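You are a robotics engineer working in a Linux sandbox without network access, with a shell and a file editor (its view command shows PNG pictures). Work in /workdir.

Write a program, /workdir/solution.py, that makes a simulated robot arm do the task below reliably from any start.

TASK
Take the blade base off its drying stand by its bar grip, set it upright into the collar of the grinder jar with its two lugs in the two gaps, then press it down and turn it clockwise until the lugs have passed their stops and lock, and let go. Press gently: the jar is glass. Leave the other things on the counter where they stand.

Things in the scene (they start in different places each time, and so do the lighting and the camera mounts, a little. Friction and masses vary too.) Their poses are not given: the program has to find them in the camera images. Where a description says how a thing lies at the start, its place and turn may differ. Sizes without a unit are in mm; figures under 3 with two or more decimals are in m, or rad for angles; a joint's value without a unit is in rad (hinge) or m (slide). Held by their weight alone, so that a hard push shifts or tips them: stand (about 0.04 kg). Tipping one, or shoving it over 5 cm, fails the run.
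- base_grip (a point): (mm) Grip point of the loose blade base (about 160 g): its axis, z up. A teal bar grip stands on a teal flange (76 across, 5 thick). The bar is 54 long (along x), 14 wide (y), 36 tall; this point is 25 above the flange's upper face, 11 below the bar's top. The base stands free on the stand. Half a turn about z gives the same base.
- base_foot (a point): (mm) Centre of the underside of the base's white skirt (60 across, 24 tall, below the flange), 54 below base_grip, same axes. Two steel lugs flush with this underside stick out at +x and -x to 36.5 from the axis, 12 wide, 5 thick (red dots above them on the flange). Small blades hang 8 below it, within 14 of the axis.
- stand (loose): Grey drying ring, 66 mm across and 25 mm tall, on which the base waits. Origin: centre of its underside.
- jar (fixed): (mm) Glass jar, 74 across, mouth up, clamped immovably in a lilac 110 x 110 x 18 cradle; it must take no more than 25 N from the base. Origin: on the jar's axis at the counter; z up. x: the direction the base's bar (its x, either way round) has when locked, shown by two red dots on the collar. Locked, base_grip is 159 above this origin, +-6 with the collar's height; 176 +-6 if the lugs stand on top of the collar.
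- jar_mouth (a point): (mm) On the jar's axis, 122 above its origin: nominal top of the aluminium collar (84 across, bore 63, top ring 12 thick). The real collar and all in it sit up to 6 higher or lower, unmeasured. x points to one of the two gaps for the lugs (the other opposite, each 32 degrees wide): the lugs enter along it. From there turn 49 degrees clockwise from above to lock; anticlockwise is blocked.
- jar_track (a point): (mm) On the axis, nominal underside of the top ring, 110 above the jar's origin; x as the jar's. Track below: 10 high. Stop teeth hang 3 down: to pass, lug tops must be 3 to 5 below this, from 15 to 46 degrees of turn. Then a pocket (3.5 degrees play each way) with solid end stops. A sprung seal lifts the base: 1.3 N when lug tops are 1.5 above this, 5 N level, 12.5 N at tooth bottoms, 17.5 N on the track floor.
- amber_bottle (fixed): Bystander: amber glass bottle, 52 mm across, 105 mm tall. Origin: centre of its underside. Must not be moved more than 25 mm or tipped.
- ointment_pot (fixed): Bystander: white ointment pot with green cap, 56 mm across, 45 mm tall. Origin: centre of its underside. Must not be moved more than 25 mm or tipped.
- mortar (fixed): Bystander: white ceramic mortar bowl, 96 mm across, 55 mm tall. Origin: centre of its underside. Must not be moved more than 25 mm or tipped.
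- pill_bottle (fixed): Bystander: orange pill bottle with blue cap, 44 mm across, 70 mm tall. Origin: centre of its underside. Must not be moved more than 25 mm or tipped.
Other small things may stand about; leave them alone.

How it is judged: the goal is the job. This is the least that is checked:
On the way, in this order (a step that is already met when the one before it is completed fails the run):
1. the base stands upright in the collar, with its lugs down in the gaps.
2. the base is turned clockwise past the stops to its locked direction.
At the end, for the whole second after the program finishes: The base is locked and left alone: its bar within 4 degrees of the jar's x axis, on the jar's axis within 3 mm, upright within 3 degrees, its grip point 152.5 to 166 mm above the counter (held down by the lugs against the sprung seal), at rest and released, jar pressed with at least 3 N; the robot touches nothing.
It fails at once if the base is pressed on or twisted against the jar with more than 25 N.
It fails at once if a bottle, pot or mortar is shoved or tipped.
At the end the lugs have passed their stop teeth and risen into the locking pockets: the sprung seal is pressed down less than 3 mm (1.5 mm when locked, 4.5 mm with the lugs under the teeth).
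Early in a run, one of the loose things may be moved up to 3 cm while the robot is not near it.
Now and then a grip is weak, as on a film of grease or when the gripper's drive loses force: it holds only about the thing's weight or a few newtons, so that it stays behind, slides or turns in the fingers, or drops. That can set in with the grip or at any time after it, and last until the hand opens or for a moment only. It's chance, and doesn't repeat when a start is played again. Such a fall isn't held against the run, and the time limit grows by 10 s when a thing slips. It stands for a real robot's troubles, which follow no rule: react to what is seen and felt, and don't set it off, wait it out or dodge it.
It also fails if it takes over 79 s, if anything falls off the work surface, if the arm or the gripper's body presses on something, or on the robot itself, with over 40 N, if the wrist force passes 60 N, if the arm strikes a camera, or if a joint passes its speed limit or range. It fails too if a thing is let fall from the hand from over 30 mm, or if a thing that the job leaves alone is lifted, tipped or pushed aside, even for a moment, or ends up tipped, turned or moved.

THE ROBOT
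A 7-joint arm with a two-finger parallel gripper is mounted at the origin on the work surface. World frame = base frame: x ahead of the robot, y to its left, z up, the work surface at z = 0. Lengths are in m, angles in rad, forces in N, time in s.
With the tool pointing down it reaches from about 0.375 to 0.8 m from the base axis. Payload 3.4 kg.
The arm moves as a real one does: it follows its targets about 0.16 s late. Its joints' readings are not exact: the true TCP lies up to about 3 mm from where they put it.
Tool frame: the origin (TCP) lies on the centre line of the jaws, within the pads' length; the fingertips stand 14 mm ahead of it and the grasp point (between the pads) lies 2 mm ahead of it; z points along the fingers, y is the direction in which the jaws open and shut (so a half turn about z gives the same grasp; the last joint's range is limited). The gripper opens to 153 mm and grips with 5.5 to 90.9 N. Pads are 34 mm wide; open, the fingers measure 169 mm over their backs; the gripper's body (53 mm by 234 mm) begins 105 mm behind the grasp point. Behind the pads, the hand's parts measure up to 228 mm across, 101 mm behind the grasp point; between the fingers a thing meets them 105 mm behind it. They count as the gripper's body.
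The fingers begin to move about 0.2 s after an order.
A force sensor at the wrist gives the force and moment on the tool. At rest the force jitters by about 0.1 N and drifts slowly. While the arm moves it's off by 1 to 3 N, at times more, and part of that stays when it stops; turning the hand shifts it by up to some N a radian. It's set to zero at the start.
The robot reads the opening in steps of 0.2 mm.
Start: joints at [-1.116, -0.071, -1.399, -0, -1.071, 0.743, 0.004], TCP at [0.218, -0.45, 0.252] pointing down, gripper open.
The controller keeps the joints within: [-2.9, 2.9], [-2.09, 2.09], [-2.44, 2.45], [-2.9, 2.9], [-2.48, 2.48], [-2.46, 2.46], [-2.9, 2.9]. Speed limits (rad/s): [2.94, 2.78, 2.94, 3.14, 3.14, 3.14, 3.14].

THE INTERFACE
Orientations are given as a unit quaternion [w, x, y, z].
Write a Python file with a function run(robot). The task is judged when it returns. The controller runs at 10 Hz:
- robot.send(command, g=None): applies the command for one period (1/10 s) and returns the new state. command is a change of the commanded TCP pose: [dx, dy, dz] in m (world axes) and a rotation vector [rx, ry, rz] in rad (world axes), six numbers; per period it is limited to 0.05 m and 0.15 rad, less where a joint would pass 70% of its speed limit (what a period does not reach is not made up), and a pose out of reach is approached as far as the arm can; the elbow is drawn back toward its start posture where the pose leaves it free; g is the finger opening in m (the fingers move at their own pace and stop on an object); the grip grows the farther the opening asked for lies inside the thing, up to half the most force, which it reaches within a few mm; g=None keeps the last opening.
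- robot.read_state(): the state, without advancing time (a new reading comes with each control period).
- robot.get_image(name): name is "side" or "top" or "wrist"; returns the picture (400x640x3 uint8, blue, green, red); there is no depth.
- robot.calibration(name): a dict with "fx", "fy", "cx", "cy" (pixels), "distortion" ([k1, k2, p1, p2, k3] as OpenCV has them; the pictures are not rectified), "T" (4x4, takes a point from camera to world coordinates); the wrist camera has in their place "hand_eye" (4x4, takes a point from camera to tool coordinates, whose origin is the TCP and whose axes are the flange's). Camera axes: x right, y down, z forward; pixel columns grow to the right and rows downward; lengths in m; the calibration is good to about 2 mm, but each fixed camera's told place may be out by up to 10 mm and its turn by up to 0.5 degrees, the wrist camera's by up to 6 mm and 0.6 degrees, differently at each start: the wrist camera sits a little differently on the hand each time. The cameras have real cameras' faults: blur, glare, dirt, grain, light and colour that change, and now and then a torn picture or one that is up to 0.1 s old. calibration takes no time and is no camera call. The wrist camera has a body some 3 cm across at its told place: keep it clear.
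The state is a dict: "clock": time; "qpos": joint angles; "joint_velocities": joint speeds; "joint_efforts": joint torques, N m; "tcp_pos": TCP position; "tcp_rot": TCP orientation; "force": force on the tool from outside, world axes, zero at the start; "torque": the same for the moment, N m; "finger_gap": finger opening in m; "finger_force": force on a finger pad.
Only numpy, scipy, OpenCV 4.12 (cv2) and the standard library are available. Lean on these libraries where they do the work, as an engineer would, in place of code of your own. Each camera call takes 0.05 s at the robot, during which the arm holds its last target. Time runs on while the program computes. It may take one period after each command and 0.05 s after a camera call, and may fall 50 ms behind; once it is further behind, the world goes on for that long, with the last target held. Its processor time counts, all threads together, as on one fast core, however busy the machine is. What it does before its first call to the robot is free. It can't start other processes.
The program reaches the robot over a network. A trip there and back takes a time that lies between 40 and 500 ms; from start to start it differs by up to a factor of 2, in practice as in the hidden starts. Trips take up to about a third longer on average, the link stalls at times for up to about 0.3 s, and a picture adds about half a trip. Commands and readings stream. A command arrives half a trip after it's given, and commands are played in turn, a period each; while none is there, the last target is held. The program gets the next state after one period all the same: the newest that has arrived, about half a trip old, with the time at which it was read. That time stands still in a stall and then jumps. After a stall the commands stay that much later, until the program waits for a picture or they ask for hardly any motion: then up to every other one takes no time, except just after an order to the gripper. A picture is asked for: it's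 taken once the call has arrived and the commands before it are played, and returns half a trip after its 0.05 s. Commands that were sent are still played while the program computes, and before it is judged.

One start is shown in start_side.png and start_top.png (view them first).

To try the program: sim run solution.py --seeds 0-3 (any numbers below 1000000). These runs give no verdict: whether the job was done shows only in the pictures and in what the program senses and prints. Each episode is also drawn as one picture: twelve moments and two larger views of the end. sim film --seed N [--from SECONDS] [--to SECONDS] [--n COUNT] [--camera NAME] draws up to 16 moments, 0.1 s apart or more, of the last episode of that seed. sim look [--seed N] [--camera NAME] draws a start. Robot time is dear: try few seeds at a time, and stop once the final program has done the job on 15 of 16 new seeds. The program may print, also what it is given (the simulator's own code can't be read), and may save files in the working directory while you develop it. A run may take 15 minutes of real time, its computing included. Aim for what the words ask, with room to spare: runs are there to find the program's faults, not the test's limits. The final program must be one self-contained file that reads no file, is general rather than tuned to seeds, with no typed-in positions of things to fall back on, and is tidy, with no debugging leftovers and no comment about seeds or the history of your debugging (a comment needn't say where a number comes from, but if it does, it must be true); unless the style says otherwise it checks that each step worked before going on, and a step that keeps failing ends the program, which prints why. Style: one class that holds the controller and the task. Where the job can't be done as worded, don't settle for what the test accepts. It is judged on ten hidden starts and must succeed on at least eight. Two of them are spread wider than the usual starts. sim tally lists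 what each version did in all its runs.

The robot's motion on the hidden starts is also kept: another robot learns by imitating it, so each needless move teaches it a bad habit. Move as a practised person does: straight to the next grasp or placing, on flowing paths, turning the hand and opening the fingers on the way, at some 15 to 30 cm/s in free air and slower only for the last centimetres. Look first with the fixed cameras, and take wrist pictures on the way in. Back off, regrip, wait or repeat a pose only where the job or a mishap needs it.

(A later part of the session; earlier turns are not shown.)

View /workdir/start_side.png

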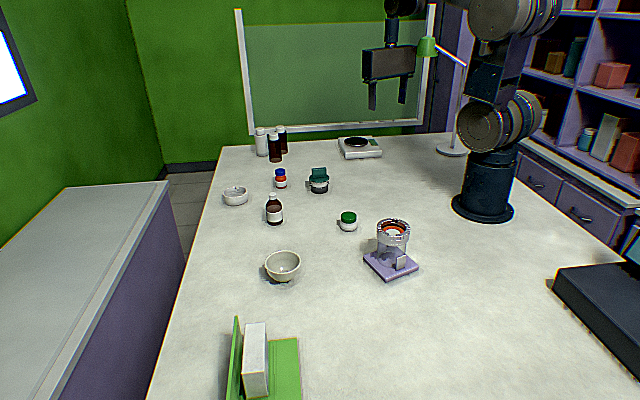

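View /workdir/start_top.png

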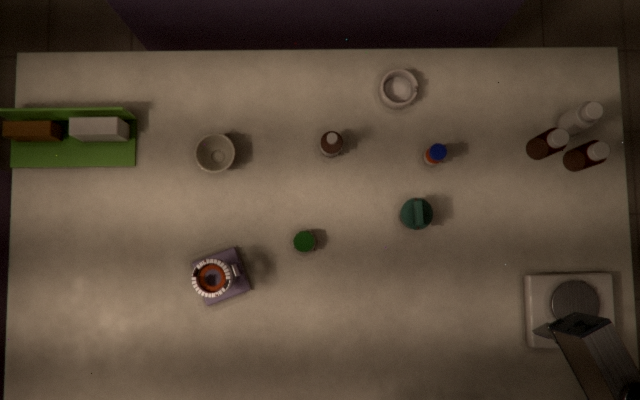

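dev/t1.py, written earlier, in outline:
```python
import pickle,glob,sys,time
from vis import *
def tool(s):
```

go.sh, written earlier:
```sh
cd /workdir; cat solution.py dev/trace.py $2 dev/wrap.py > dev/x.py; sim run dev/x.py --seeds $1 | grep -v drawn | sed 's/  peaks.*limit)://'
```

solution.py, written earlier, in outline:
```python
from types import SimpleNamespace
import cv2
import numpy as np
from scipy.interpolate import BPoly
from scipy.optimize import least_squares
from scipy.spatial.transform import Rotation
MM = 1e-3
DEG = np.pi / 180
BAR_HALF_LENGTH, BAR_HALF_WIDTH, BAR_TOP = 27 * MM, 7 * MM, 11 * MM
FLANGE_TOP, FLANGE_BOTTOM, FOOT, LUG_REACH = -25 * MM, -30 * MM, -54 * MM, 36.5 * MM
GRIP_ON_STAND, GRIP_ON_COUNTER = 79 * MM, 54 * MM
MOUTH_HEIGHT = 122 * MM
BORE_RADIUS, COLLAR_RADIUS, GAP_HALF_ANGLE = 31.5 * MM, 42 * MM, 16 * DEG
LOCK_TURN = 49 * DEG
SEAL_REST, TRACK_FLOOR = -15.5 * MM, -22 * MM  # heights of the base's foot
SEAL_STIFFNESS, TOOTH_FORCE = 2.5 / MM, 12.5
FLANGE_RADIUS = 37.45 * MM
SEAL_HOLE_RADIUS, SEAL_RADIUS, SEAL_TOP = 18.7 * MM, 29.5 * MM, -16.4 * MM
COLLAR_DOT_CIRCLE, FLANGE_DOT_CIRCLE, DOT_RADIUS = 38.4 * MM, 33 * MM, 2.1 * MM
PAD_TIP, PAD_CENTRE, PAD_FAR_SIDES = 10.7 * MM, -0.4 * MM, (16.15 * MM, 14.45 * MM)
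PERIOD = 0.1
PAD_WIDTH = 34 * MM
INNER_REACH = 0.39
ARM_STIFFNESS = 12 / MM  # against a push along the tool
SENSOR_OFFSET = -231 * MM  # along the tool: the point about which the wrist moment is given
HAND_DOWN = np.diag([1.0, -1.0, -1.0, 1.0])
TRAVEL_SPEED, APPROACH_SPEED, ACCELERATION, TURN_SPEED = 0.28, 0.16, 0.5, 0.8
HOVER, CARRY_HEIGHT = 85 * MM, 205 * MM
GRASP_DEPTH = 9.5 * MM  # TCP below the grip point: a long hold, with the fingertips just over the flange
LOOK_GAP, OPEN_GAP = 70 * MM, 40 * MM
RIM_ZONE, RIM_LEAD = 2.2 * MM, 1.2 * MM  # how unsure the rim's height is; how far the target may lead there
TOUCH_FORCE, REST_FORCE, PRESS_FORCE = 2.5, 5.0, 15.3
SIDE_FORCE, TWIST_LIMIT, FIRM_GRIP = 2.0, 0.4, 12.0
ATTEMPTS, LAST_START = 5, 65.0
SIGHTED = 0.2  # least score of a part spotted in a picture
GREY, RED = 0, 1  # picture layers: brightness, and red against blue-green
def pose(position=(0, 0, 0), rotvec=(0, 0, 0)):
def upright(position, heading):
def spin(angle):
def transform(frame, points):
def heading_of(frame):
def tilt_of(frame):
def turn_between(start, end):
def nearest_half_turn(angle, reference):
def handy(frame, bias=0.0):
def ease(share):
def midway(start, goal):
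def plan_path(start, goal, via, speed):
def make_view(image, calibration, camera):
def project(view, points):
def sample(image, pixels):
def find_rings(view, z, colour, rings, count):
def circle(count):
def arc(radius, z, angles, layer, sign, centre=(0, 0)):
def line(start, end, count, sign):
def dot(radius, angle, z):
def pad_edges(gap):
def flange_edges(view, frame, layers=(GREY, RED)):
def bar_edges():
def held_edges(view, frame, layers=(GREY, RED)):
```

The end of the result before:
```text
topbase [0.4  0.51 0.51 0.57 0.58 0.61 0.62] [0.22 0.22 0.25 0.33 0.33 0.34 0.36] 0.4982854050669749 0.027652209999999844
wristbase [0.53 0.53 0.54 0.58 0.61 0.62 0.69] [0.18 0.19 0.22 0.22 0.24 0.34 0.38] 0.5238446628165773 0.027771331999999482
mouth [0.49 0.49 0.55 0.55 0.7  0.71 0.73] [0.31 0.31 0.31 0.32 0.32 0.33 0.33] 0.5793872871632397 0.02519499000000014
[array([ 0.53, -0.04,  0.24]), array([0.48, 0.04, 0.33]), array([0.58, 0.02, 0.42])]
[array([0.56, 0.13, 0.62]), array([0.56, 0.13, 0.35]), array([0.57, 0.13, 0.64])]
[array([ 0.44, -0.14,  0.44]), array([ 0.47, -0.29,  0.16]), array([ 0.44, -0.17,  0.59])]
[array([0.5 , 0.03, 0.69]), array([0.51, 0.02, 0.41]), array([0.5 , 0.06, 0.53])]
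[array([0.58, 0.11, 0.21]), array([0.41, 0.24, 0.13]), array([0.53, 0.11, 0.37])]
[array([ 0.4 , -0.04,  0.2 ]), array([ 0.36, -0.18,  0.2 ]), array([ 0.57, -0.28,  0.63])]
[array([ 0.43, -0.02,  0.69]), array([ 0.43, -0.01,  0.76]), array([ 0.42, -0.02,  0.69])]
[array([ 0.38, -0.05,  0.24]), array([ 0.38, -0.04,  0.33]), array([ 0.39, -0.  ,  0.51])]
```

```bash
cd /workdir; cat > dev/injA.py <<'E'

_c=BladeBaseFitter.carry
def carry(self):
    _c(self); u=(self.cameras['top']['T'][0,3]*1e5)%1*6.28; d=np.array([3.2*np.cos(u),3.2*np.sin(u),1.5*np.cos(5*u)]); print('INJECT',d); self.mouth[:3,3]+=d*MM
BladeBaseFitter.carry=carry
E
cat > dev/injB.py <<'E'

_s=BladeBaseFitter.step
def step(self,t,gap=None):
    k=getattr(self,'k',0); u=(self.cameras['top']['T'][0,3]*1e5)%1
    if self.hold is not None and k==0 and self.holding():
        f=self.foot(t); self.d0=getattr(self,'d0',np.linalg.norm(f[:2]))
        if TRIG: self.k=k=1; print('INJECT at',f/MM)
    if 0<k<=4: self.k+=1; gap=GAP if k<4 else 0.0
    _s(self,t,gap)
BladeBaseFitter.step=step
E
sed 's/TRIG/np.linalg.norm(f[:2])<self.d0*(0.6+0.39*u)/; s/GAP/0.017/' dev/injB.py > dev/iB.py
sed 's/TRIG/f[2]<0.004+0.02*u and np.linalg.norm(f[:2])<0.01/; s/GAP/0.017/' dev/injB.py > dev/iC.py
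sed 's/TRIG/f[2]<-0.018 and self.turned(t)>(3+25*u)*DEG/; s/GAP/0.019/' dev/injB.py > dev/iD.py
bash dev/go.sh 28-30 dev/injA.py; bash dev/go.sh 31-33 dev/iB.py; bash dev/go.sh 34-35 dev/iC.py; bash dev/go.sh 36-37 dev/iD.py
```

```text
seed 28: ran (22.97 s, 0.18 s of it while the program computed)
 {'wrist_N': 13.53, 'joint_speed': 0.2}
  printed:
      [pick 5.1]  [ 1.01  0.   -9.67] [573.22 -52.78  68.62] 210
      [carry 6.9]  [ 1.87  0.   -9.67] [517.65  94.46 124.8 ] 219 45
    INJECT [ 1.44 -2.86  1.08]
      [pass_rim 10.7] [ 0.01 -0.02] [ 0.31 -0.12  2.22] -0.1 [ 0.21 -0.34  0.05 -0.    0.   -0.  ] 45
    The skirt touched the rim; shifting.
      [pass_rim 13.0] [ 0.01 -0.02] [ 0.35 -0.31  2.45] -0.1 [0.06 0.1  0.13 0.   0.   0.01] 45
    The skirt touched the rim; shifting.
      [pass_rim 15.5] None [ 0.15 -0.34 -2.32] -0.1 [ 0.16 -0.02  0.15 -0.    0.    0.  ] 45
      [press 17.5]  [  0.15  -0.17 -20.86] -0.1 [-3.11 -0.8  14.37 -0.23  0.87  0.01] 45
      [twist 19.6] True [  1.45   1.05 -21.08] 47.7 [-1.03 -1.08 14.7  -0.16  0.43  0.1 ] 45
    The base is locked.
    key 443242
seed 29: ran (22.34 s, 0.18 s of it while the program computed)
 {'wrist_N': 13.94, 'joint_speed': 0.24}
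  printed:
      [pick 5.4]  [ 0.79  0.   -9.42] [420.66 122.46  69.33] 206
      [carry 8.1]  [ 1.32  0.   -9.42] [ 538.65 -298.23  127.5 ] 228 45
    INJECT [-1.93  2.55  0.14]
      [pass_rim 12.3] [-0.01  0.02] [0.2  0.19 1.09] 0.1 [ 0.07  0.04 -0.18  0.    0.01  0.01] 45
    The skirt touched the rim; shifting.
      [pass_rim 14.7] None [ 0.28  0.42 -2.27] 0.1 [ 0.29 -0.84  0.28 -0.24 -0.11  0.  ] 45
      [press 16.6]  [  0.3    0.41 -20.75] 0.1 [-2.13  0.8  14.54  0.13  0.58 -0.01] 45
      [twist 18.8] True [  1.44   0.01 -21.25] 48.0 [ 1.19  0.82 15.47  0.01  0.1   0.1 ] 45
    The base is locked.
    key 451280
seed 30: ran (20.74 s, 0.17 s of it while the program computed)
 {'wrist_N': 14.41, 'joint_speed': 0.22}
  printed:
      [pick 5.0]  [ 1.07  0.   -9.66] [ 645.66 -146.81   68.82] 201
      [carry 7.1]  [ 1.92  0.   -9.66] [480.44  65.71 127.3 ] 241 45
    INJECT [ 2.43  2.09 -1.37]
      [pass_rim 10.6] [0.02 0.01] [ 0.39 -0.05  2.39] -0.1 [-0.07 -0.17 -0.03 -0.   -0.01  0.01] 45
    The skirt touched the rim; shifting.
      [pass_rim 13.4] None [ 0.   -0.01 -2.3 ] -0.1 [-0.34 -0.08  0.15 -0.05  0.06 -0.  ] 45
      [press 15.2]  [ -0.01  -0.02 -20.6 ] -0.1 [-3.74 -0.89 14.54 -0.29  1.03 -0.  ] 45
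      [twist 17.3] True [  0.41  -0.49 -21.04] 47.8 [-1.89 -3.51 15.11 -0.97  0.53  0.14] 45
    The base is locked.
    key 424442
3 run
seed 31: stopped at 13.15 s: the force at the wrist passed 60 N (13.15 s, 1.11 s of it while the program computed)
 {'wrist_N': 60.75, 'joint_speed': 0.4}
  printed:
      [pick 5.8]  [ 1.03  0.   -9.97] [648.45 157.6   68.82] 218
    INJECT at [159.7  305.03  29.71]
      [carry raised 7.3]
    Mishap: the base has slipped out of the fingers.
seed 32: ran (22.87 s, 4.21 s of it while the program computed)
 {'wrist_N': 3.36, 'joint_speed': 0.2}
  printed:
      [pick 5.2]  [ 0.92  0.   -9.75] [ 658.06 -113.27   69.1 ] 222
    INJECT at [ 138.35 -209.33   34.2 ]
      [carry raised 6.7]
    Mishap: the base has slipped out of the fingers.
      [pick raised 10.5]
    Mishap: the wrist camera does not show the base bar up.
      [pick raised 14.1]
    Mishap: the wrist camera does not show the base bar up.
      [pick raised 17.6]
    Mishap: the wrist camera does not show the base bar up.
      [pick raised 21.1]
    Mishap: the wrist camera does not show the base bar up.
    Giving up: the mishap above could not be put right.
    key 439575
seed 33: ran (27.64 s, 0.67 s of it while the program computed)
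 {'wrist_N': 13.91, 'joint_speed': 0.22}
  printed:
      [pick 5.1]  [ 0.63  0.   -9.75] [610.07 -87.91  69.48] 171
    INJECT at [ 125.67 -222.12   29.86]
      [carry raised 6.5]
    Mishap: the base has slipped out of the fingers.
      [pick 11.4]  [ 0.49  0.   -9.3 ] [618.01 -33.93  54.73] 227
    The base may have shifted in the fingers; going by where it is seen.
      [carry 13.5]  [-0.    0.05 -8.09] [466.29 164.36 118.25] 228 45
      [pass_rim 16.9] None [ 0.04 -0.19 -2.27] -0.0 [-0.05 -0.04 -0.13  0.   -0.    0.  ] 45
      [press 19.7]  [  0.15  -0.17 -16.58] -0.0 [-0.68 -0.37  4.13 -0.03  0.12  0.  ] 45
    Taking a new hold in the collar.
      [regrip 20.9]  [ -0.16   0.36 -15.98] -0.1 [-0.18 -0.34  1.3   0.01  0.09 -0.  ] 45
      [press 22.1]  [ -0.34   0.39 -21.21] -0.1 [-2.06 -1.18 14.5  -0.24  0.63 -0.  ] 45
      [twist 24.2] True [  0.85   0.73 -21.57] 47.7 [-0.45 -0.76 15.28 -0.23  0.15  0.08] 45
    The base is locked.
    key 444417
3 run
seed 34: ran (36.73 s, 0.22 s of it while the program computed)
 {'wrist_N': 15.09, 'joint_speed': 0.31}
  printed:
      [pick 5.5]  [ 0.79  0.   -9.61] [509.18 154.74  68.83] 208
      [carry raised 6.9]
    Mishap: the grip weakened on lifting, so the base was set down and gripped anew.
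      [carry 9.3]  [ 1.45  0.   -9.61] [ 512.7  -178.35  125.48] 244 45
    INJECT at [-0.03  0.03  5.92]
      [pass_rim 11.9] [-0.01  0.01] [-0.12  0.43  1.47] 0.1 [ 0.47  0.04 -1.72  0.03 -0.02 -0.  ] 45
    The skirt touched the rim; shifting.
      [pass_rim 13.7] [ 0.   -0.02] [-0.41 -0.4   1.61] 0.1 [-1.97  2.17 -1.97  0.65  0.66 -0.  ] 46
    The skirt touched the rim; shifting.
      [pass_rim 16.1] [ 0.02 -0.  ] [-0.04  0.3   1.37] 0.1 [ 0.03 -0.89 -0.89 -0.25 -0.08  0.01] 45
    The skirt touched the rim; shifting.
      [pass_rim 18.3] [ 0.01 -0.  ] [0.46 0.22 1.38] 0.1 [-0.02 -0.2  -0.14 -0.   -0.   -0.  ] 45
    The skirt touched the rim; shifting.
      [pass_rim 20.5] [ 0.01 -0.  ] [0.38 0.41 1.33] 0.1 [-0.01 -0.82 -0.29 -0.2  -0.05 -0.01] 45
    The skirt touched the rim; shifting.
    Mishap: the base does not enter the collar.
    The base may have shifted in the fingers; going by where it is seen.
      [carry 22.2]  [ 1.74 -0.15 13.03] [ 512.12 -178.79  124.85] 244 45
      [pass_rim 25.6] None [ 0.03 -0.08 -2.29] 0.1 [-0.19 -0.02  0.13 -0.01 -0.    0.  ] 45
      [press 28.6]  [  0.09  -0.12 -18.25] 0.1 [-0.79  0.41  4.76  0.06  0.18 -0.  ] 45
    Taking a new hold in the collar.
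      [regrip 30.1]  [ -0.03  -0.67 -15.71] 0.1 [-0.34  0.21  1.89  0.01  0.06  0.01] 45
      [press 31.3]  [  0.68  -0.92 -20.7 ] 0.1 [-2.22  0.63 14.4   0.19  0.6   0.  ] 45
      [twist 33.3] True [  0.12  -0.66 -21.54] 47.9 [-3.24  2.73 16.24  0.67  0.79  0.1 ] 45
    The base is locked.
    key 420886
seed 35: ran (18.32 s, 0.15 s of it while the program computed)
 {'wrist_N': 14.76, 'joint_speed': 0.23}
  printed:
      [pick 4.3]  [  0.85   0.   -10.03] [ 528.7  -275.37   68.82] 184
      [carry raised 5.7]
    Mishap: the grip weakened on lifting, so the base was set down and gripped anew.
      [carry 8.1]  [  1.74   0.   -10.03] [467.22  52.37 126.79] 255 45
    INJECT at [ 0.   -0.03  6.04]
      [pass_rim 11.4] None [ 0.    0.01 -2.39] -0.1 [ 1.72  1.35  0.63  0.37 -0.46  0.01] 45
      [press 12.8]  [ -0.26   0.02 -15.49] -0.1 [-1.3   2.91 14.37  0.64  0.16  0.  ] 45
      [twist 14.9] True [  0.06   0.03 -16.42] 47.9 [ 0.08 -0.68 15.89 -0.39  0.02  0.08] 45
    The base is locked.
    key 440397
2 run
seed 36: ran (25.73 s, 0.64 s of it while the program computed)
 {'wrist_N': 14.27, 'joint_speed': 0.37}
  printed:
      [pick 5.5]  [ 0.02  0.   -9.45] [437.98 169.57  69.25] 176
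    INJECT at [-190.45  225.85  -96.73]
      [carry raised 6.2]
    Mishap: the base has slipped out of the fingers.
      [pick 10.1]  [ 0.38  0.   -9.4 ] [438.62 168.87  69.41] 190
    The base may have shifted in the fingers; going by where it is seen.
      [carry 12.4]  [ 2.92  0.01 -0.11] [630.48 -54.09 123.24] 234 45
      [pass_rim 16.5] None [ 0.03 -0.27 -2.51] 0.1 [ 0.11 -0.23 -0.02 -0.   -0.    0.01] 45
      [press 17.6]  [ 0.08 -0.29 -5.12] 0.1 [-2.62  0.03  5.71  0.12  0.64  0.03] 45
    Taking a new hold in the collar.
      [regrip 19.1]  [  0.21  -0.67 -15.71] 0.1 [-0.45 -0.21  1.39 -0.03  0.07 -0.  ] 45
      [press 20.3]  [  0.81  -0.72 -20.89] 0.1 [-2.35  0.31 14.4   0.01  0.71 -0.01] 45
      [twist 22.3] True [  0.99  -0.73 -21.33] 47.6 [-2.69  0.12 15.19  0.11  0.81  0.1 ] 45
    The base is locked.
    key 443342
seed 37: ran (23.54 s, 0.64 s of it while the program computed)
 {'wrist_N': 14.38, 'joint_speed': 0.23}
  printed:
      [pick 5.5]  [ 0.98  0.   -9.5 ] [448.72 131.39  69.29] 223
    INJECT at [-32.98 396.89 -96.59]
      [carry raised 6.2]
    Mishap: the base has slipped out of the fingers.
      [pick 10.2]  [ 0.3   0.   -9.08] [449.25 130.43  70.16] 226
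      [carry 13.0]  [ 0.96  0.   -9.08] [ 474.3  -268.17  118.59] 246 45
      [pass_rim 16.4] None [-0.2   0.45 -2.58] 0.1 [-0.13  0.02  0.1   0.   -0.   -0.  ] 45
      [press 18.0]  [ -0.19   0.17 -20.43] 0.1 [-2.59  1.82 14.41  0.47  0.71  0.  ] 45
      [twist 20.1] True [  1.    -0.7  -20.87] 47.6 [-1.    0.27 15.47 -0.02  0.13  0.06] 45
    The base is locked.
    key 425542
2 run
```

```bash
cd /workdir; sim film --seed 31 --from 6.5 --to 13.2 --n 12 --camera wrist; sim film --seed 32 --from 6 --to 11 --n 8 --camera wrist; ls -t pics | head -14; cd dev; python3 - <<'E'
from t1 import *
for k in (420886,440397,443342):
  d=pickle.load(open('/workdir/data/r_%d.pkl'%k,'rb')); p=None; o=[]
  for c,g,s in d['log']:
    q=(round(s['finger_force']),round(s['finger_gap']/MM))
    if q!=p and s['clock']>4: o.append((round(s['clock'],1),round(s['tcp_pos'][2]/MM),*q))
    p=q
  print(k,o)
E
```

```text
picture: /workdir/pics/part_0_31.png
picture: /workdir/pics/part_1_32.png
part_1_32.png
part_0_31.png
film_60_37.png
film_60_36.png
film_58_35.png
film_58_34.png
film_56_33.png
film_56_32.png
film_56_31.png
film_53_30.png
film_53_29.png
film_53_28.png
m.png
film_50_27.png
420886 [(4.2, 164, 0, 69), (4.3, 161, 0, 53), (4.4, 151, 0, 42), (4.5, 136, 0, 40), (5.3, 69, 0, 39), (5.4, 69, 0, 23), (5.5, 69, 45, 14), (5.7, 69, 7, 14), (5.8, 69, 5, 14), (6.3, 69, 0, 15), (6.4, 68, 0, 31), (6.5, 68, 0, 39), (6.6, 68, 0, 40), (6.7, 68, 0, 39), (6.8, 68, 0, 23), (6.9, 68, 45, 14), (10.5, 178, 0, 15), (10.6, 175, 0, 17), (10.8, 175, 0, 16), (10.9, 175, 45, 14), (13.5, 174, 46, 14), (14.0, 176, 45, 14), (21.2, 183, 46, 14), (21.3, 193, 45, 14), (28.9, 173, 6, 14), (29.0, 173, 0, 29), (29.1, 173, 0, 39), (29.2, 173, 0, 40), (30.0, 154, 0, 25), (30.1, 154, 45, 14), (34.5, 151, 2, 14), (34.6, 151, 0, 29), (34.7, 151, 0, 39), (34.8, 151, 0, 40)]
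440397 [(4.1, 69, 0, 38), (4.2, 69, 0, 21), (4.3, 69, 45, 14), (4.5, 69, 20, 14), (4.6, 69, 19, 14), (5.1, 69, 0, 15), (5.2, 69, 0, 33), (5.3, 69, 0, 39), (5.4, 69, 0, 40), (5.5, 69, 0, 38), (5.6, 68, 0, 21), (5.7, 68, 45, 14), (9.1, 179, 0, 15), (9.2, 175, 0, 17), (9.4, 176, 2, 15), (9.5, 176, 45, 14), (16.1, 157, 0, 15), (16.2, 157, 0, 32), (16.3, 157, 0, 39), (16.4, 157, 0, 40)]
443342 [(4.3, 162, 0, 56), (4.5, 153, 0, 42), (4.5, 140, 0, 40), (5.5, 69, 0, 28), (5.5, 69, 45, 14), (6.0, 71, 0, 18), (6.0, 78, 0, 19), (6.2, 112, 0, 7), (6.3, 137, 0, 1), (6.5, 163, 0, 0), (6.7, 181, 0, 13), (6.8, 179, 0, 33), (6.8, 178, 0, 56), (7.2, 179, 0, 70), (8.9, 161, 0, 56), (9.0, 152, 0, 42), (9.1, 139, 0, 40), (10.0, 69, 0, 28), (10.1, 69, 45, 14), (10.8, 112, 14, 14), (10.9, 137, 45, 14), (18.0, 173, 0, 26), (18.1, 173, 0, 38), (18.2, 173, 0, 40), (19.0, 152, 0, 28), (19.1, 152, 45, 14), (23.6, 149, 0, 26), (23.7, 149, 0, 38), (23.8, 149, 0, 40)]
```

View /workdir/pics/part_0_31.png

View /workdir/pics/part_1_32.png

View /workdir/pics/film_56_31.png

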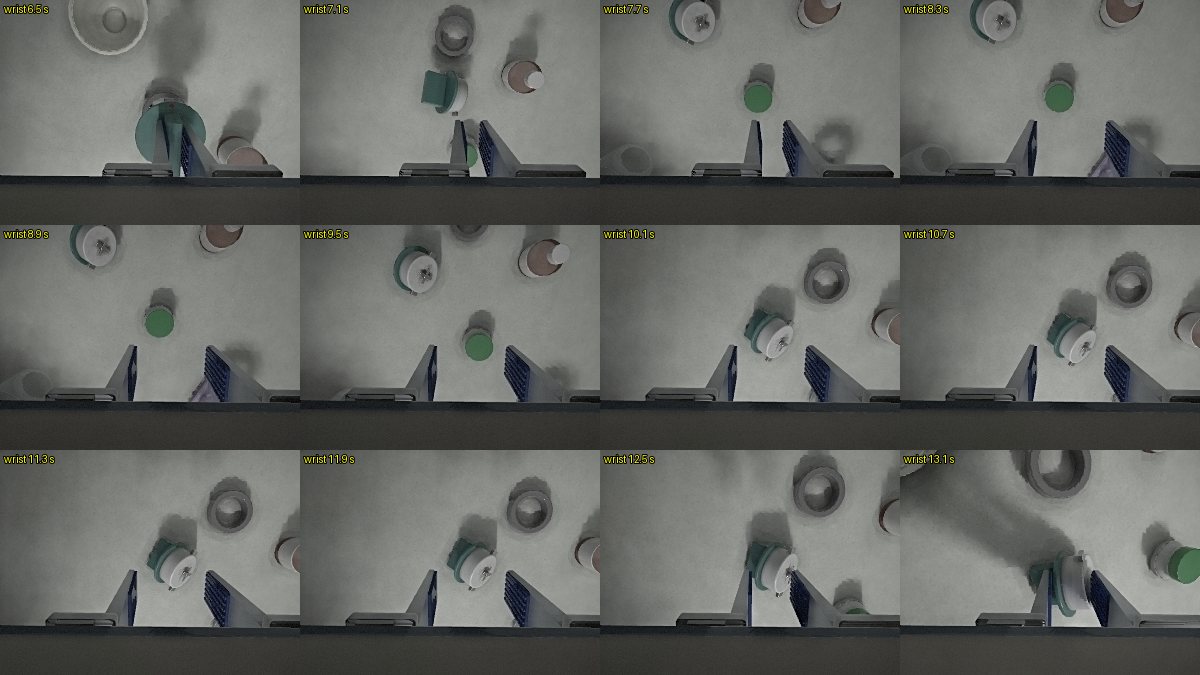

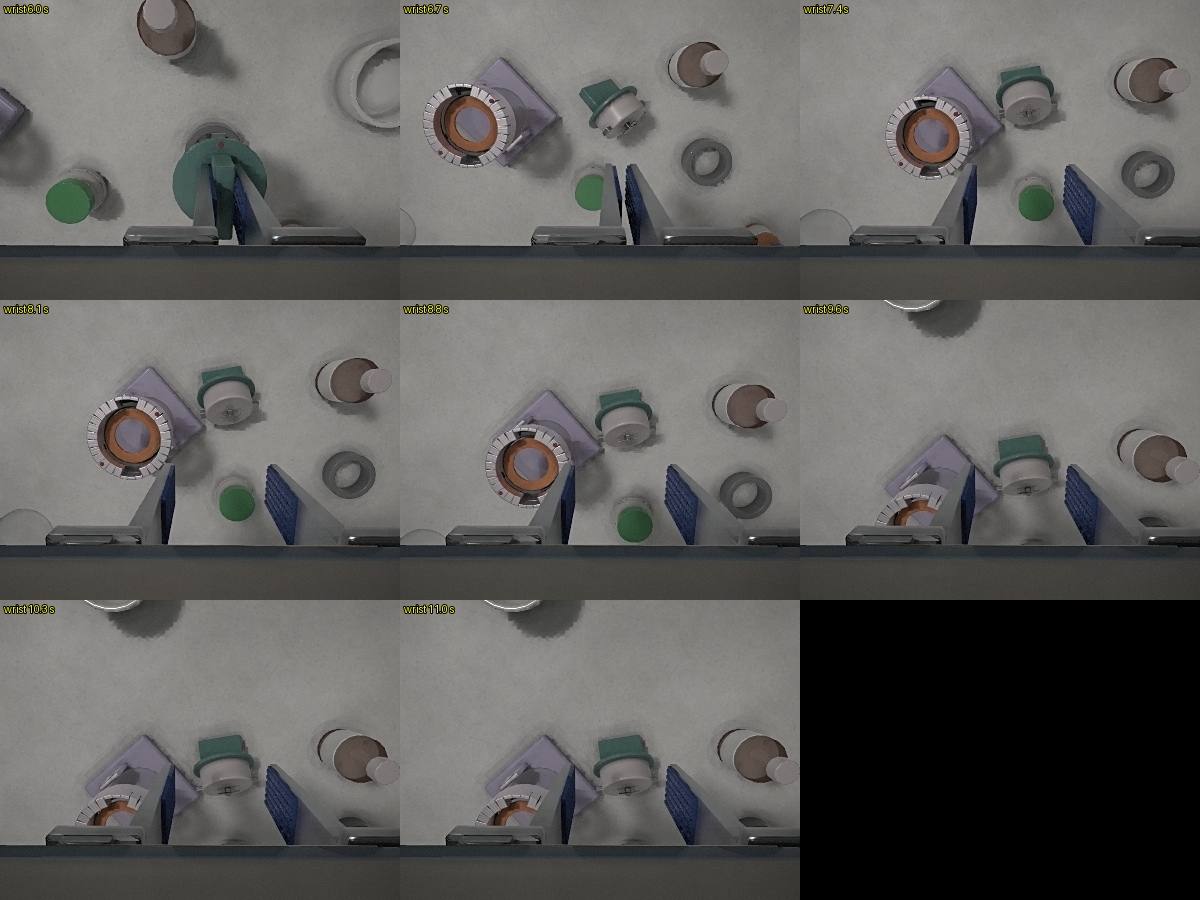

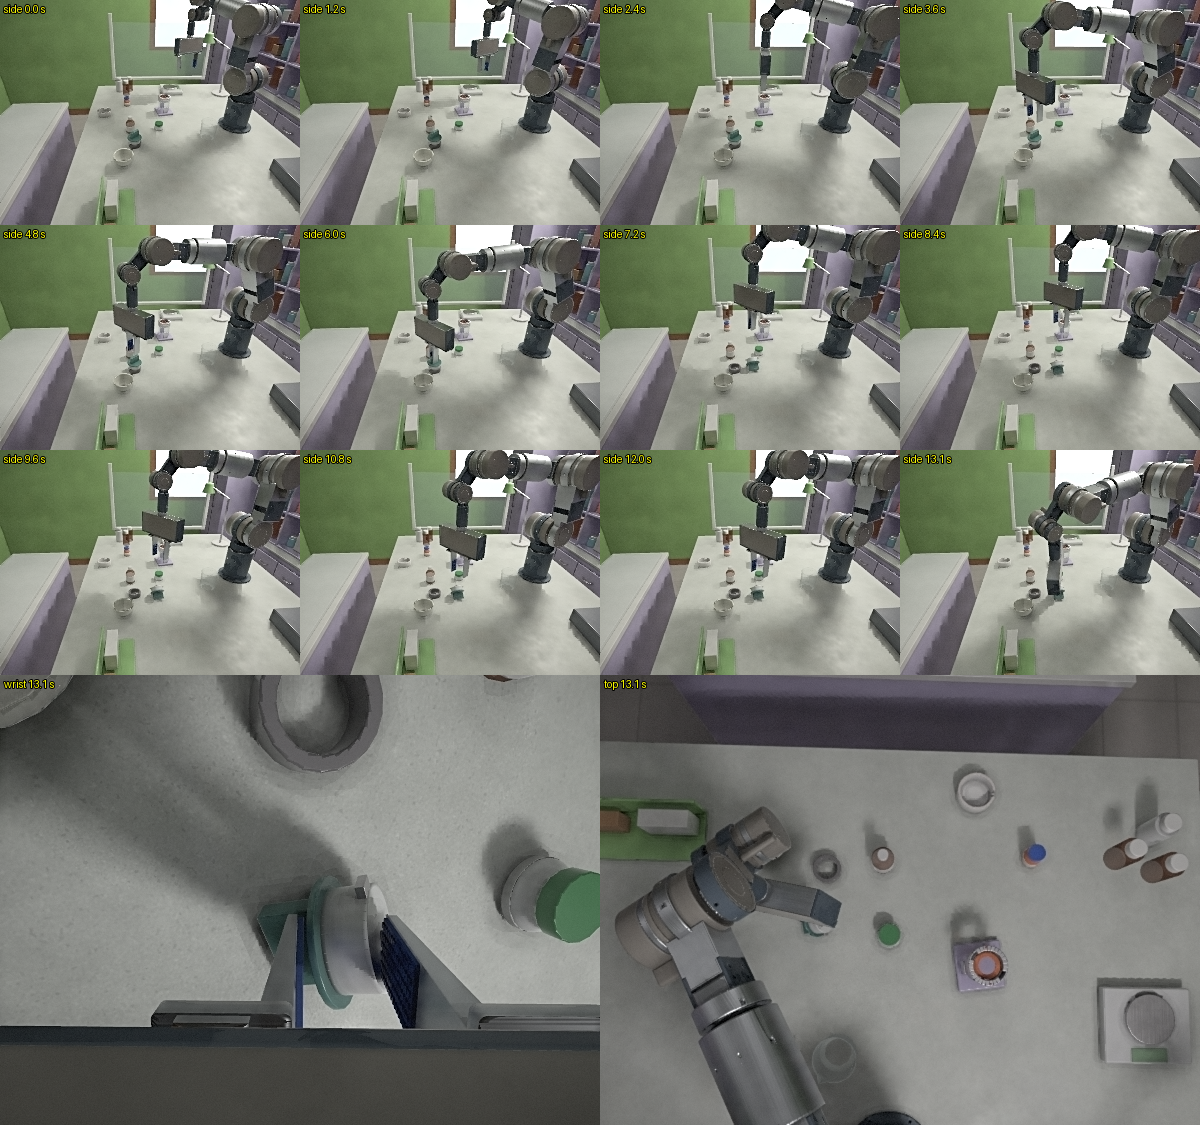

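```bash
cd /workdir/dev; cat > t12.py <<'E'
import sys; sys.path.insert(0,'/workdir')
from t1 import tool,crop,pickle,glob,time
from solution import *
np.set_printoptions(precision=2,suppress=True,linewidth=200)
out=[]
for f in sorted(glob.glob('/workdir/data/r_*.pkl')):
    d=pickle.load(open(f,'rb'));c=d['cal']['wrist']; sh=d['shots']
    F,a=locate_pads(make_view(sh[0][1],c,c['hand_eye']),.153); H=np.linalg.inv(F)@c['hand_eye']
    for n,im,s in sh:
        if n=='wrist' and s['finger_force']>10:
            T=tool(s); v=make_view(im,c,T@H); Hd,a=locate_held_base(v,T@pose((0.0007,0,-.0095))@HAND_DOWN); h=np.linalg.inv(T)@Hd
            print(f[-10:-4],h[:3,3]/MM,round(tilt_of(h)/DEG,1),round(a,2))
            if f[-10:-4] in('443342','420886','444417'): out.append(crop(v,held_edges(v,Hd),Hd,100,2))
cv2.imwrite('/workdir/pics/m.png',np.hstack(out))
E
python3 t12.py
```

View /workdir/pics/m.png

```text
407285 [ 0.22 -0.   -9.36] 0.0 0.96
411610 [ 2.   -0.19 -9.53] 0.0 0.75
413349 [ 1.23 -0.09 -9.98] 0.0 0.76
415359 [ 1.46  0.04 -9.85] 0.0 0.91
419900 [ 1.43 -0.28 -9.1 ] 0.0 0.99
420886 [ 1.95  0.11 -7.56] 0.0 0.75
420886 [ 1.71 -0.16 12.96] 0.0 0.96
423746 [ 1.16 -0.18 -7.7 ] 0.0 0.88
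424442 [ 2.74 -0.4  -9.58] 0.0 0.96
425542 [ 1.62 -0.05 -8.81] 0.0 0.94
426405 [ 2.84  0.03 -8.9 ] 0.0 0.99
426696 [ 1.45  0.04 -8.98] 0.0 0.54
433942 [ -0.36  -0.18 -11.14] 0.0 0.93
434032 [ 2.   -0.29 -8.65] 0.0 0.96
439095 [ 1.18 -0.07 -9.55] 0.0 0.96
440397 [ 2.6  -0.42 -8.45] 0.0 0.82
443242 [ 2.73  0.01 -8.28] 0.0 0.9
443342 [ 2.84 -0.02 -0.46] 0.0 0.72
444417 [-0.01  0.05 -8.15] 0.0 0.72
445557 [  1.3    0.07 -10.37] 0.0 0.75
445604 [  0.49  -0.06 -10.45] 0.0 0.96
446318 [  0.38  -0.19 -10.01] 0.0 0.78
446661 [ 1.01 -0.22 -8.94] 0.0 0.96
448893 [ 0.28 -0.36 -9.94] 0.0 0.63
451280 [ 1.82 -0.22 -8.67] 0.0 0.93
```

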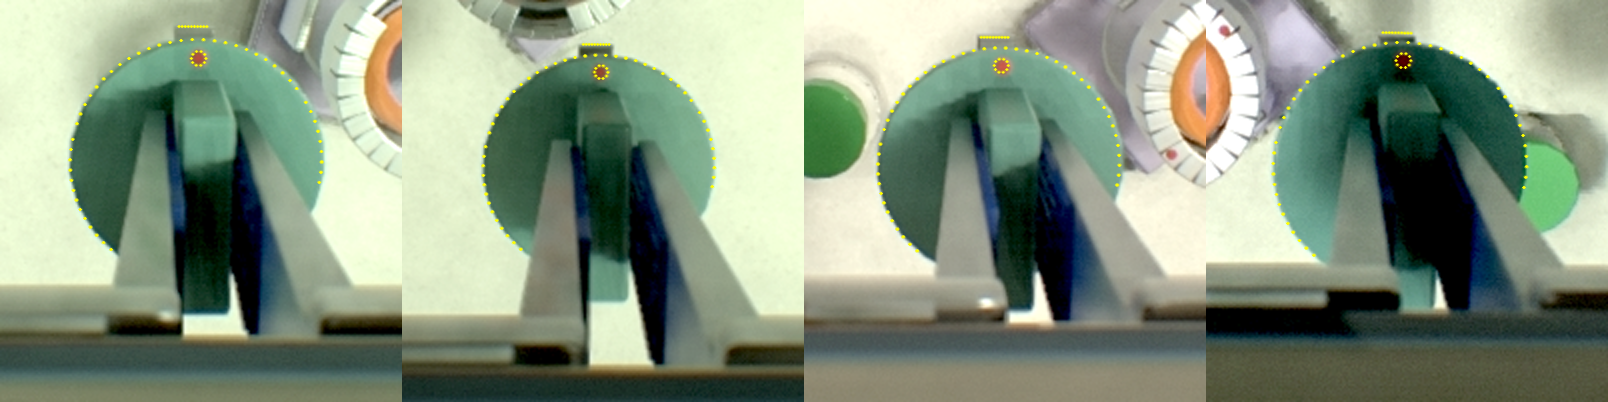

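```bash
cd /workdir; python3 - <<'E'
import sys; sys.path.insert(0,'dev')
from t1 import *
d=pickle.load(open('/workdir/data/r_443342.pkl','rb'))
for c,g,s in d['log']:
    if 15.6<s['clock']<18.3: print(round(s['clock'],2),s['tcp_pos']/MM,s['force'],s['torque'])
E
cat > dev/probe2.py <<'E'

_lh=locate_held_base
def locate_held_base(view,guess):
    r=_lh(view,guess); print('  SHIFT',(np.linalg.inv(guess)@r[0])[:3,3]/MM); return r
_l=BladeBaseFitter.lock
def lock(self):
    for i in range(5): self.nudge(1*MM)
    self.wait(4); t0=self.target.copy(); res=[]
    for d in ((1,0),(-1,0),(0,1),(0,-1)):
        u=self.mouth[:3,:3]@(*d,0)
        if len(res)==2: t0=pose(self.mouth[:3,0]*(res[0]-res[1])/2*MM)@t0
        self.step(t0); self.wait(6)
        for i in range(30):
            self.step(pose(u*0.2*MM)@self.target)
            if -self.wrench()[:3]@u>2: break
        res.append(self.foot()@u/MM)
    self.step(pose(self.mouth[:3,1]*(res[2]-res[3])/2*MM)@t0); self.wait(4)
    print('  PROBE',np.array(res),'centre',np.array([res[0]-res[1],res[2]-res[3]])/2)
    _l(self)
BladeBaseFitter.lock=lock
E
bash dev/go.sh 38-45 dev/probe2.py | grep -v -E "pass_rim.*None|printed|press "
```

```text
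15.62 [631.99 -51.4  178.1 ] [ 0.06  1.   -1.48] [ 0.02 -0.01  0.01]
15.72 [631.99 -51.4  177.62] [ 0.3   0.94 -1.42] [ 0.01 -0.01  0.  ]
15.82 [631.87 -51.44 177.01] [ 0.11  1.12 -1.33] [0.02 0.   0.01]
15.93 [631.85 -51.62 176.68] [ 0.16  1.1  -1.51] [0.02 0.   0.01]
16.02 [632.06 -51.83 176.5 ] [ 0.23  1.09 -1.5 ] [0.01 0.   0.  ]
16.12 [632.19 -51.95 176.11] [ 0.4   0.9  -1.41] [ 0.01 -0.02 -0.  ]
16.23 [632.13 -51.98 175.58] [ 0.12  1.06 -1.39] [ 0.   -0.01  0.01]
16.32 [632.1  -51.99 175.21] [ 0.12  0.94 -1.52] [0.02 0.   0.01]
16.43 [632.19 -52.   174.98] [ 0.22  0.92 -1.29] [ 0.02 -0.01  0.01]
16.52 [632.26 -52.   174.62] [ 0.34  0.75 -1.5 ] [ 0.01 -0.01  0.01]
16.62 [632.21 -52.   174.14] [ 0.4   0.96 -1.53] [ 0.   -0.    0.01]
16.73 [632.17 -51.96 173.75] [ 0.24  0.9  -1.48] [0.01 0.   0.  ]
16.82 [632.27 -51.97 173.35] [ 0.15  0.81 -1.34] [ 0.01 -0.    0.01]
16.93 [632.28 -51.97 172.68] [ 0.19  0.78 -1.25] [ 0.01 -0.01  0.  ]
17.02 [632.23 -51.97 172.07] [-0.66  0.37  3.99] [-0.04  0.13  0.  ]
17.12 [632.25 -52.01 171.98] [-1.88  0.55  6.27] [0.07 0.43 0.02]
17.23 [632.26 -52.02 171.88] [-2.56  0.53  9.96] [0.09 0.56 0.03]
17.32 [632.26 -52.03 171.86] [-2.56  0.61  9.59] [0.09 0.57 0.03]
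17.43 [632.26 -52.03 171.86] [-2.54  0.62  9.63] [0.08 0.57 0.03]
17.52 [632.28 -52.03 171.91] [-2.96  0.82  7.42] [0.1  0.73 0.03]
17.62 [632.3  -52.02 172.01] [-2.39  1.01  4.23] [0.13 0.63 0.04]
17.73 [632.29 -52.02 172.16] [-1.27  1.27  0.52] [0.09 0.39 0.03]
17.82 [632.39 -52.03 172.33] [-0.05  1.03 -0.77] [0.01 0.08 0.01]
17.93 [632.44 -52.04 172.48] [ 0.03  1.   -1.47] [0.02 0.04 0.01]
18.02 [632.54 -52.04 172.7 ] [ 0.29  1.06 -0.12] [ 0.01 -0.    0.02]
18.12 [632.47 -52.04 172.86] [ 0.26  1.07 -0.07] [ 0.02 -0.    0.  ]
18.23 [632.38 -52.03 172.87] [ 0.16  1.03 -0.08] [0.02 0.01 0.01]
seed 38: ran (27.78 s, 0.17 s of it while the program computed)
 {'wrist_N': 14.5, 'joint_speed': 0.33}
      [pick 5.0]  [ 0.47  0.   -9.66] [ 512.1  -120.49   68.99] 167
      SHIFT [ 0.77  0.15 -0.96]
      [carry 7.2]  [ 0.86  0.   -9.66] [428.87  80.33 123.  ] 243 45
      PROBE [0.99 2.34 1.73 1.39] centre [-0.67  0.17]
      [twist 24.2] True [  1.78   0.63 -19.96] 47.6 [ 0.05 -0.38 15.83 -0.12  0.12  0.08] 45
    The base is locked.
    key 423771
seed 39: ran (30.44 s, 0.18 s of it while the program computed)
 {'wrist_N': 20.44, 'joint_speed': 0.33}
      [pick 5.8]  [ 0.67  0.   -9.64] [492.98 178.67  68.8 ] 203
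      SHIFT [-3.03  0.22 -0.54]
    The base may have shifted in the fingers; going by where it is seen.
      [carry 7.9]  [-2.36 -0.22 -9.1 ] [465.35 -53.57 117.62] 230 45
      PROBE [ 3.92 -1.49  1.24  1.8 ] centre [ 2.7  -0.28]
    Taking a new hold in the collar.
      [regrip 23.6]  [ -1.21  -1.28 -16.04] 0.3 [-0.74  0.75  2.37  0.35 -0.13 -0.  ] 45
      [twist 26.9] True [  0.15  -0.35 -21.78] 48.3 [-3.13  3.36 16.05  0.96  0.64  0.13] 45
    The base is locked.
    key 429535
seed 40: ran (30.47 s, 0.17 s of it while the program computed)
 {'wrist_N': 13.72, 'joint_speed': 0.27}
      [pick 5.2]  [ 0.39  0.   -9.53] [557.77   1.21  68.93] 169
      SHIFT [ 0.61  0.21 -0.73]
      [carry 7.1]  [ 0.7   0.   -9.53] [489.89 181.06 124.34] 220 45
      PROBE [5.48 5.42 1.28 1.62] centre [ 0.03 -0.17]
      [twist 27.1] True [  1.25   0.53 -25.06] 47.6 [ 0.06 -0.39 15.06 -0.1   0.07  0.07] 41
    The base is locked.
    key 428019
seed 41: ran (28.79 s, 0.17 s of it while the program computed)
 {'wrist_N': 15.29, 'joint_speed': 0.26}
      [pick 5.6]  [ 1.04  0.   -9.64] [657.61  85.67  69.44] 221
      [carry raised 7.0]
    Mishap: the grip weakened on lifting, so the base was set down and gripped anew.
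      SHIFT [ 0.59 -0.02 -0.41]
      [carry 9.3]  [ 1.34  0.   -9.64] [ 519.35 -113.8   118.55] 251 45
      PROBE [0.55 2.76 1.15 2.01] centre [-1.1  -0.43]
      [twist 25.2] True [  1.24   0.88 -20.4 ] 48.3 [-0.27 -0.23 15.48 -0.12  0.21  0.1 ] 45
    The base is locked.
    key 410474
seed 42: ran (29.24 s, 0.15 s of it while the program computed)
 {'wrist_N': 14.4, 'joint_speed': 0.23}
      [pick 5.9]  [ 0.73  0.   -9.76] [593.54 204.19  68.53] 247
      SHIFT [ 1.45  0.13 -1.02]
      [carry 8.9]  [ 1.46  0.   -9.76] [ 438.06 -144.    122.72] 245 45
      PROBE [1.24 1.9  0.98 2.15] centre [-0.33 -0.59]
      [twist 25.7] True [  1.04   0.04 -21.02] 48.2 [ 0.07  0.13 15.62 -0.06  0.17  0.08] 45
    The base is locked.
    key 425043
seed 43: ran (26.82 s, 0.15 s of it while the program computed)
 {'wrist_N': 14.75, 'joint_speed': 0.23}
      [pick 4.9]  [ 0.25  0.   -9.66] [ 491.94 -221.05   68.79] 216
      SHIFT [ 0.89  0.07 -0.62]
      [carry 7.3]  [ 0.7   0.   -9.66] [427.71 101.48 119.09] 252 45
      PROBE [1.76 1.6  1.74 1.34] centre [0.08 0.2 ]
      [twist 23.3] True [  1.71  -0.2  -21.63] 48.0 [ 0.13 -0.01 15.28 -0.14  0.11  0.05] 45
    The base is locked.
    key 447223
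seed 44: ran (26.88 s, 0.17 s of it while the program computed)
 {'wrist_N': 13.97, 'joint_speed': 0.26}
      [pick 4.8]  [ 1.02  0.   -9.83] [ 541.18 -137.23   69.3 ] 201
      SHIFT [-0.01  0.23 -0.78]
      [carry 6.7]  [ 1.02  0.   -9.83] [601.4   65.18 127.16] 257 45
      PROBE [1.69 1.62 1.5  1.65] centre [ 0.03 -0.08]
      [twist 23.5] True [  1.21   0.28 -21.18] 47.9 [-0.18  0.4  15.67 -0.11  0.17  0.09] 45
    The base is locked.
    key 443803
seed 45: ran (27.27 s, 0.17 s of it while the program computed)
 {'wrist_N': 14.11, 'joint_speed': 0.23}
      [pick 4.9]  [ 0.46  0.   -9.97] [ 588.65 -207.78   68.16] 221
      SHIFT [-0.06  0.07 -0.44]
      [carry 7.4]  [ 0.43  0.   -9.97] [576.14 156.61 123.94] 250 45
      PROBE [1.62 1.75 1.6  1.54] centre [-0.07  0.03]
      [twist 23.9] True [  1.6    0.33 -21.31] 47.6 [ 0.45 -0.24 15.13 -0.13  0.14  0.07] 45
    The base is locked.
    key 424258
8 run
```

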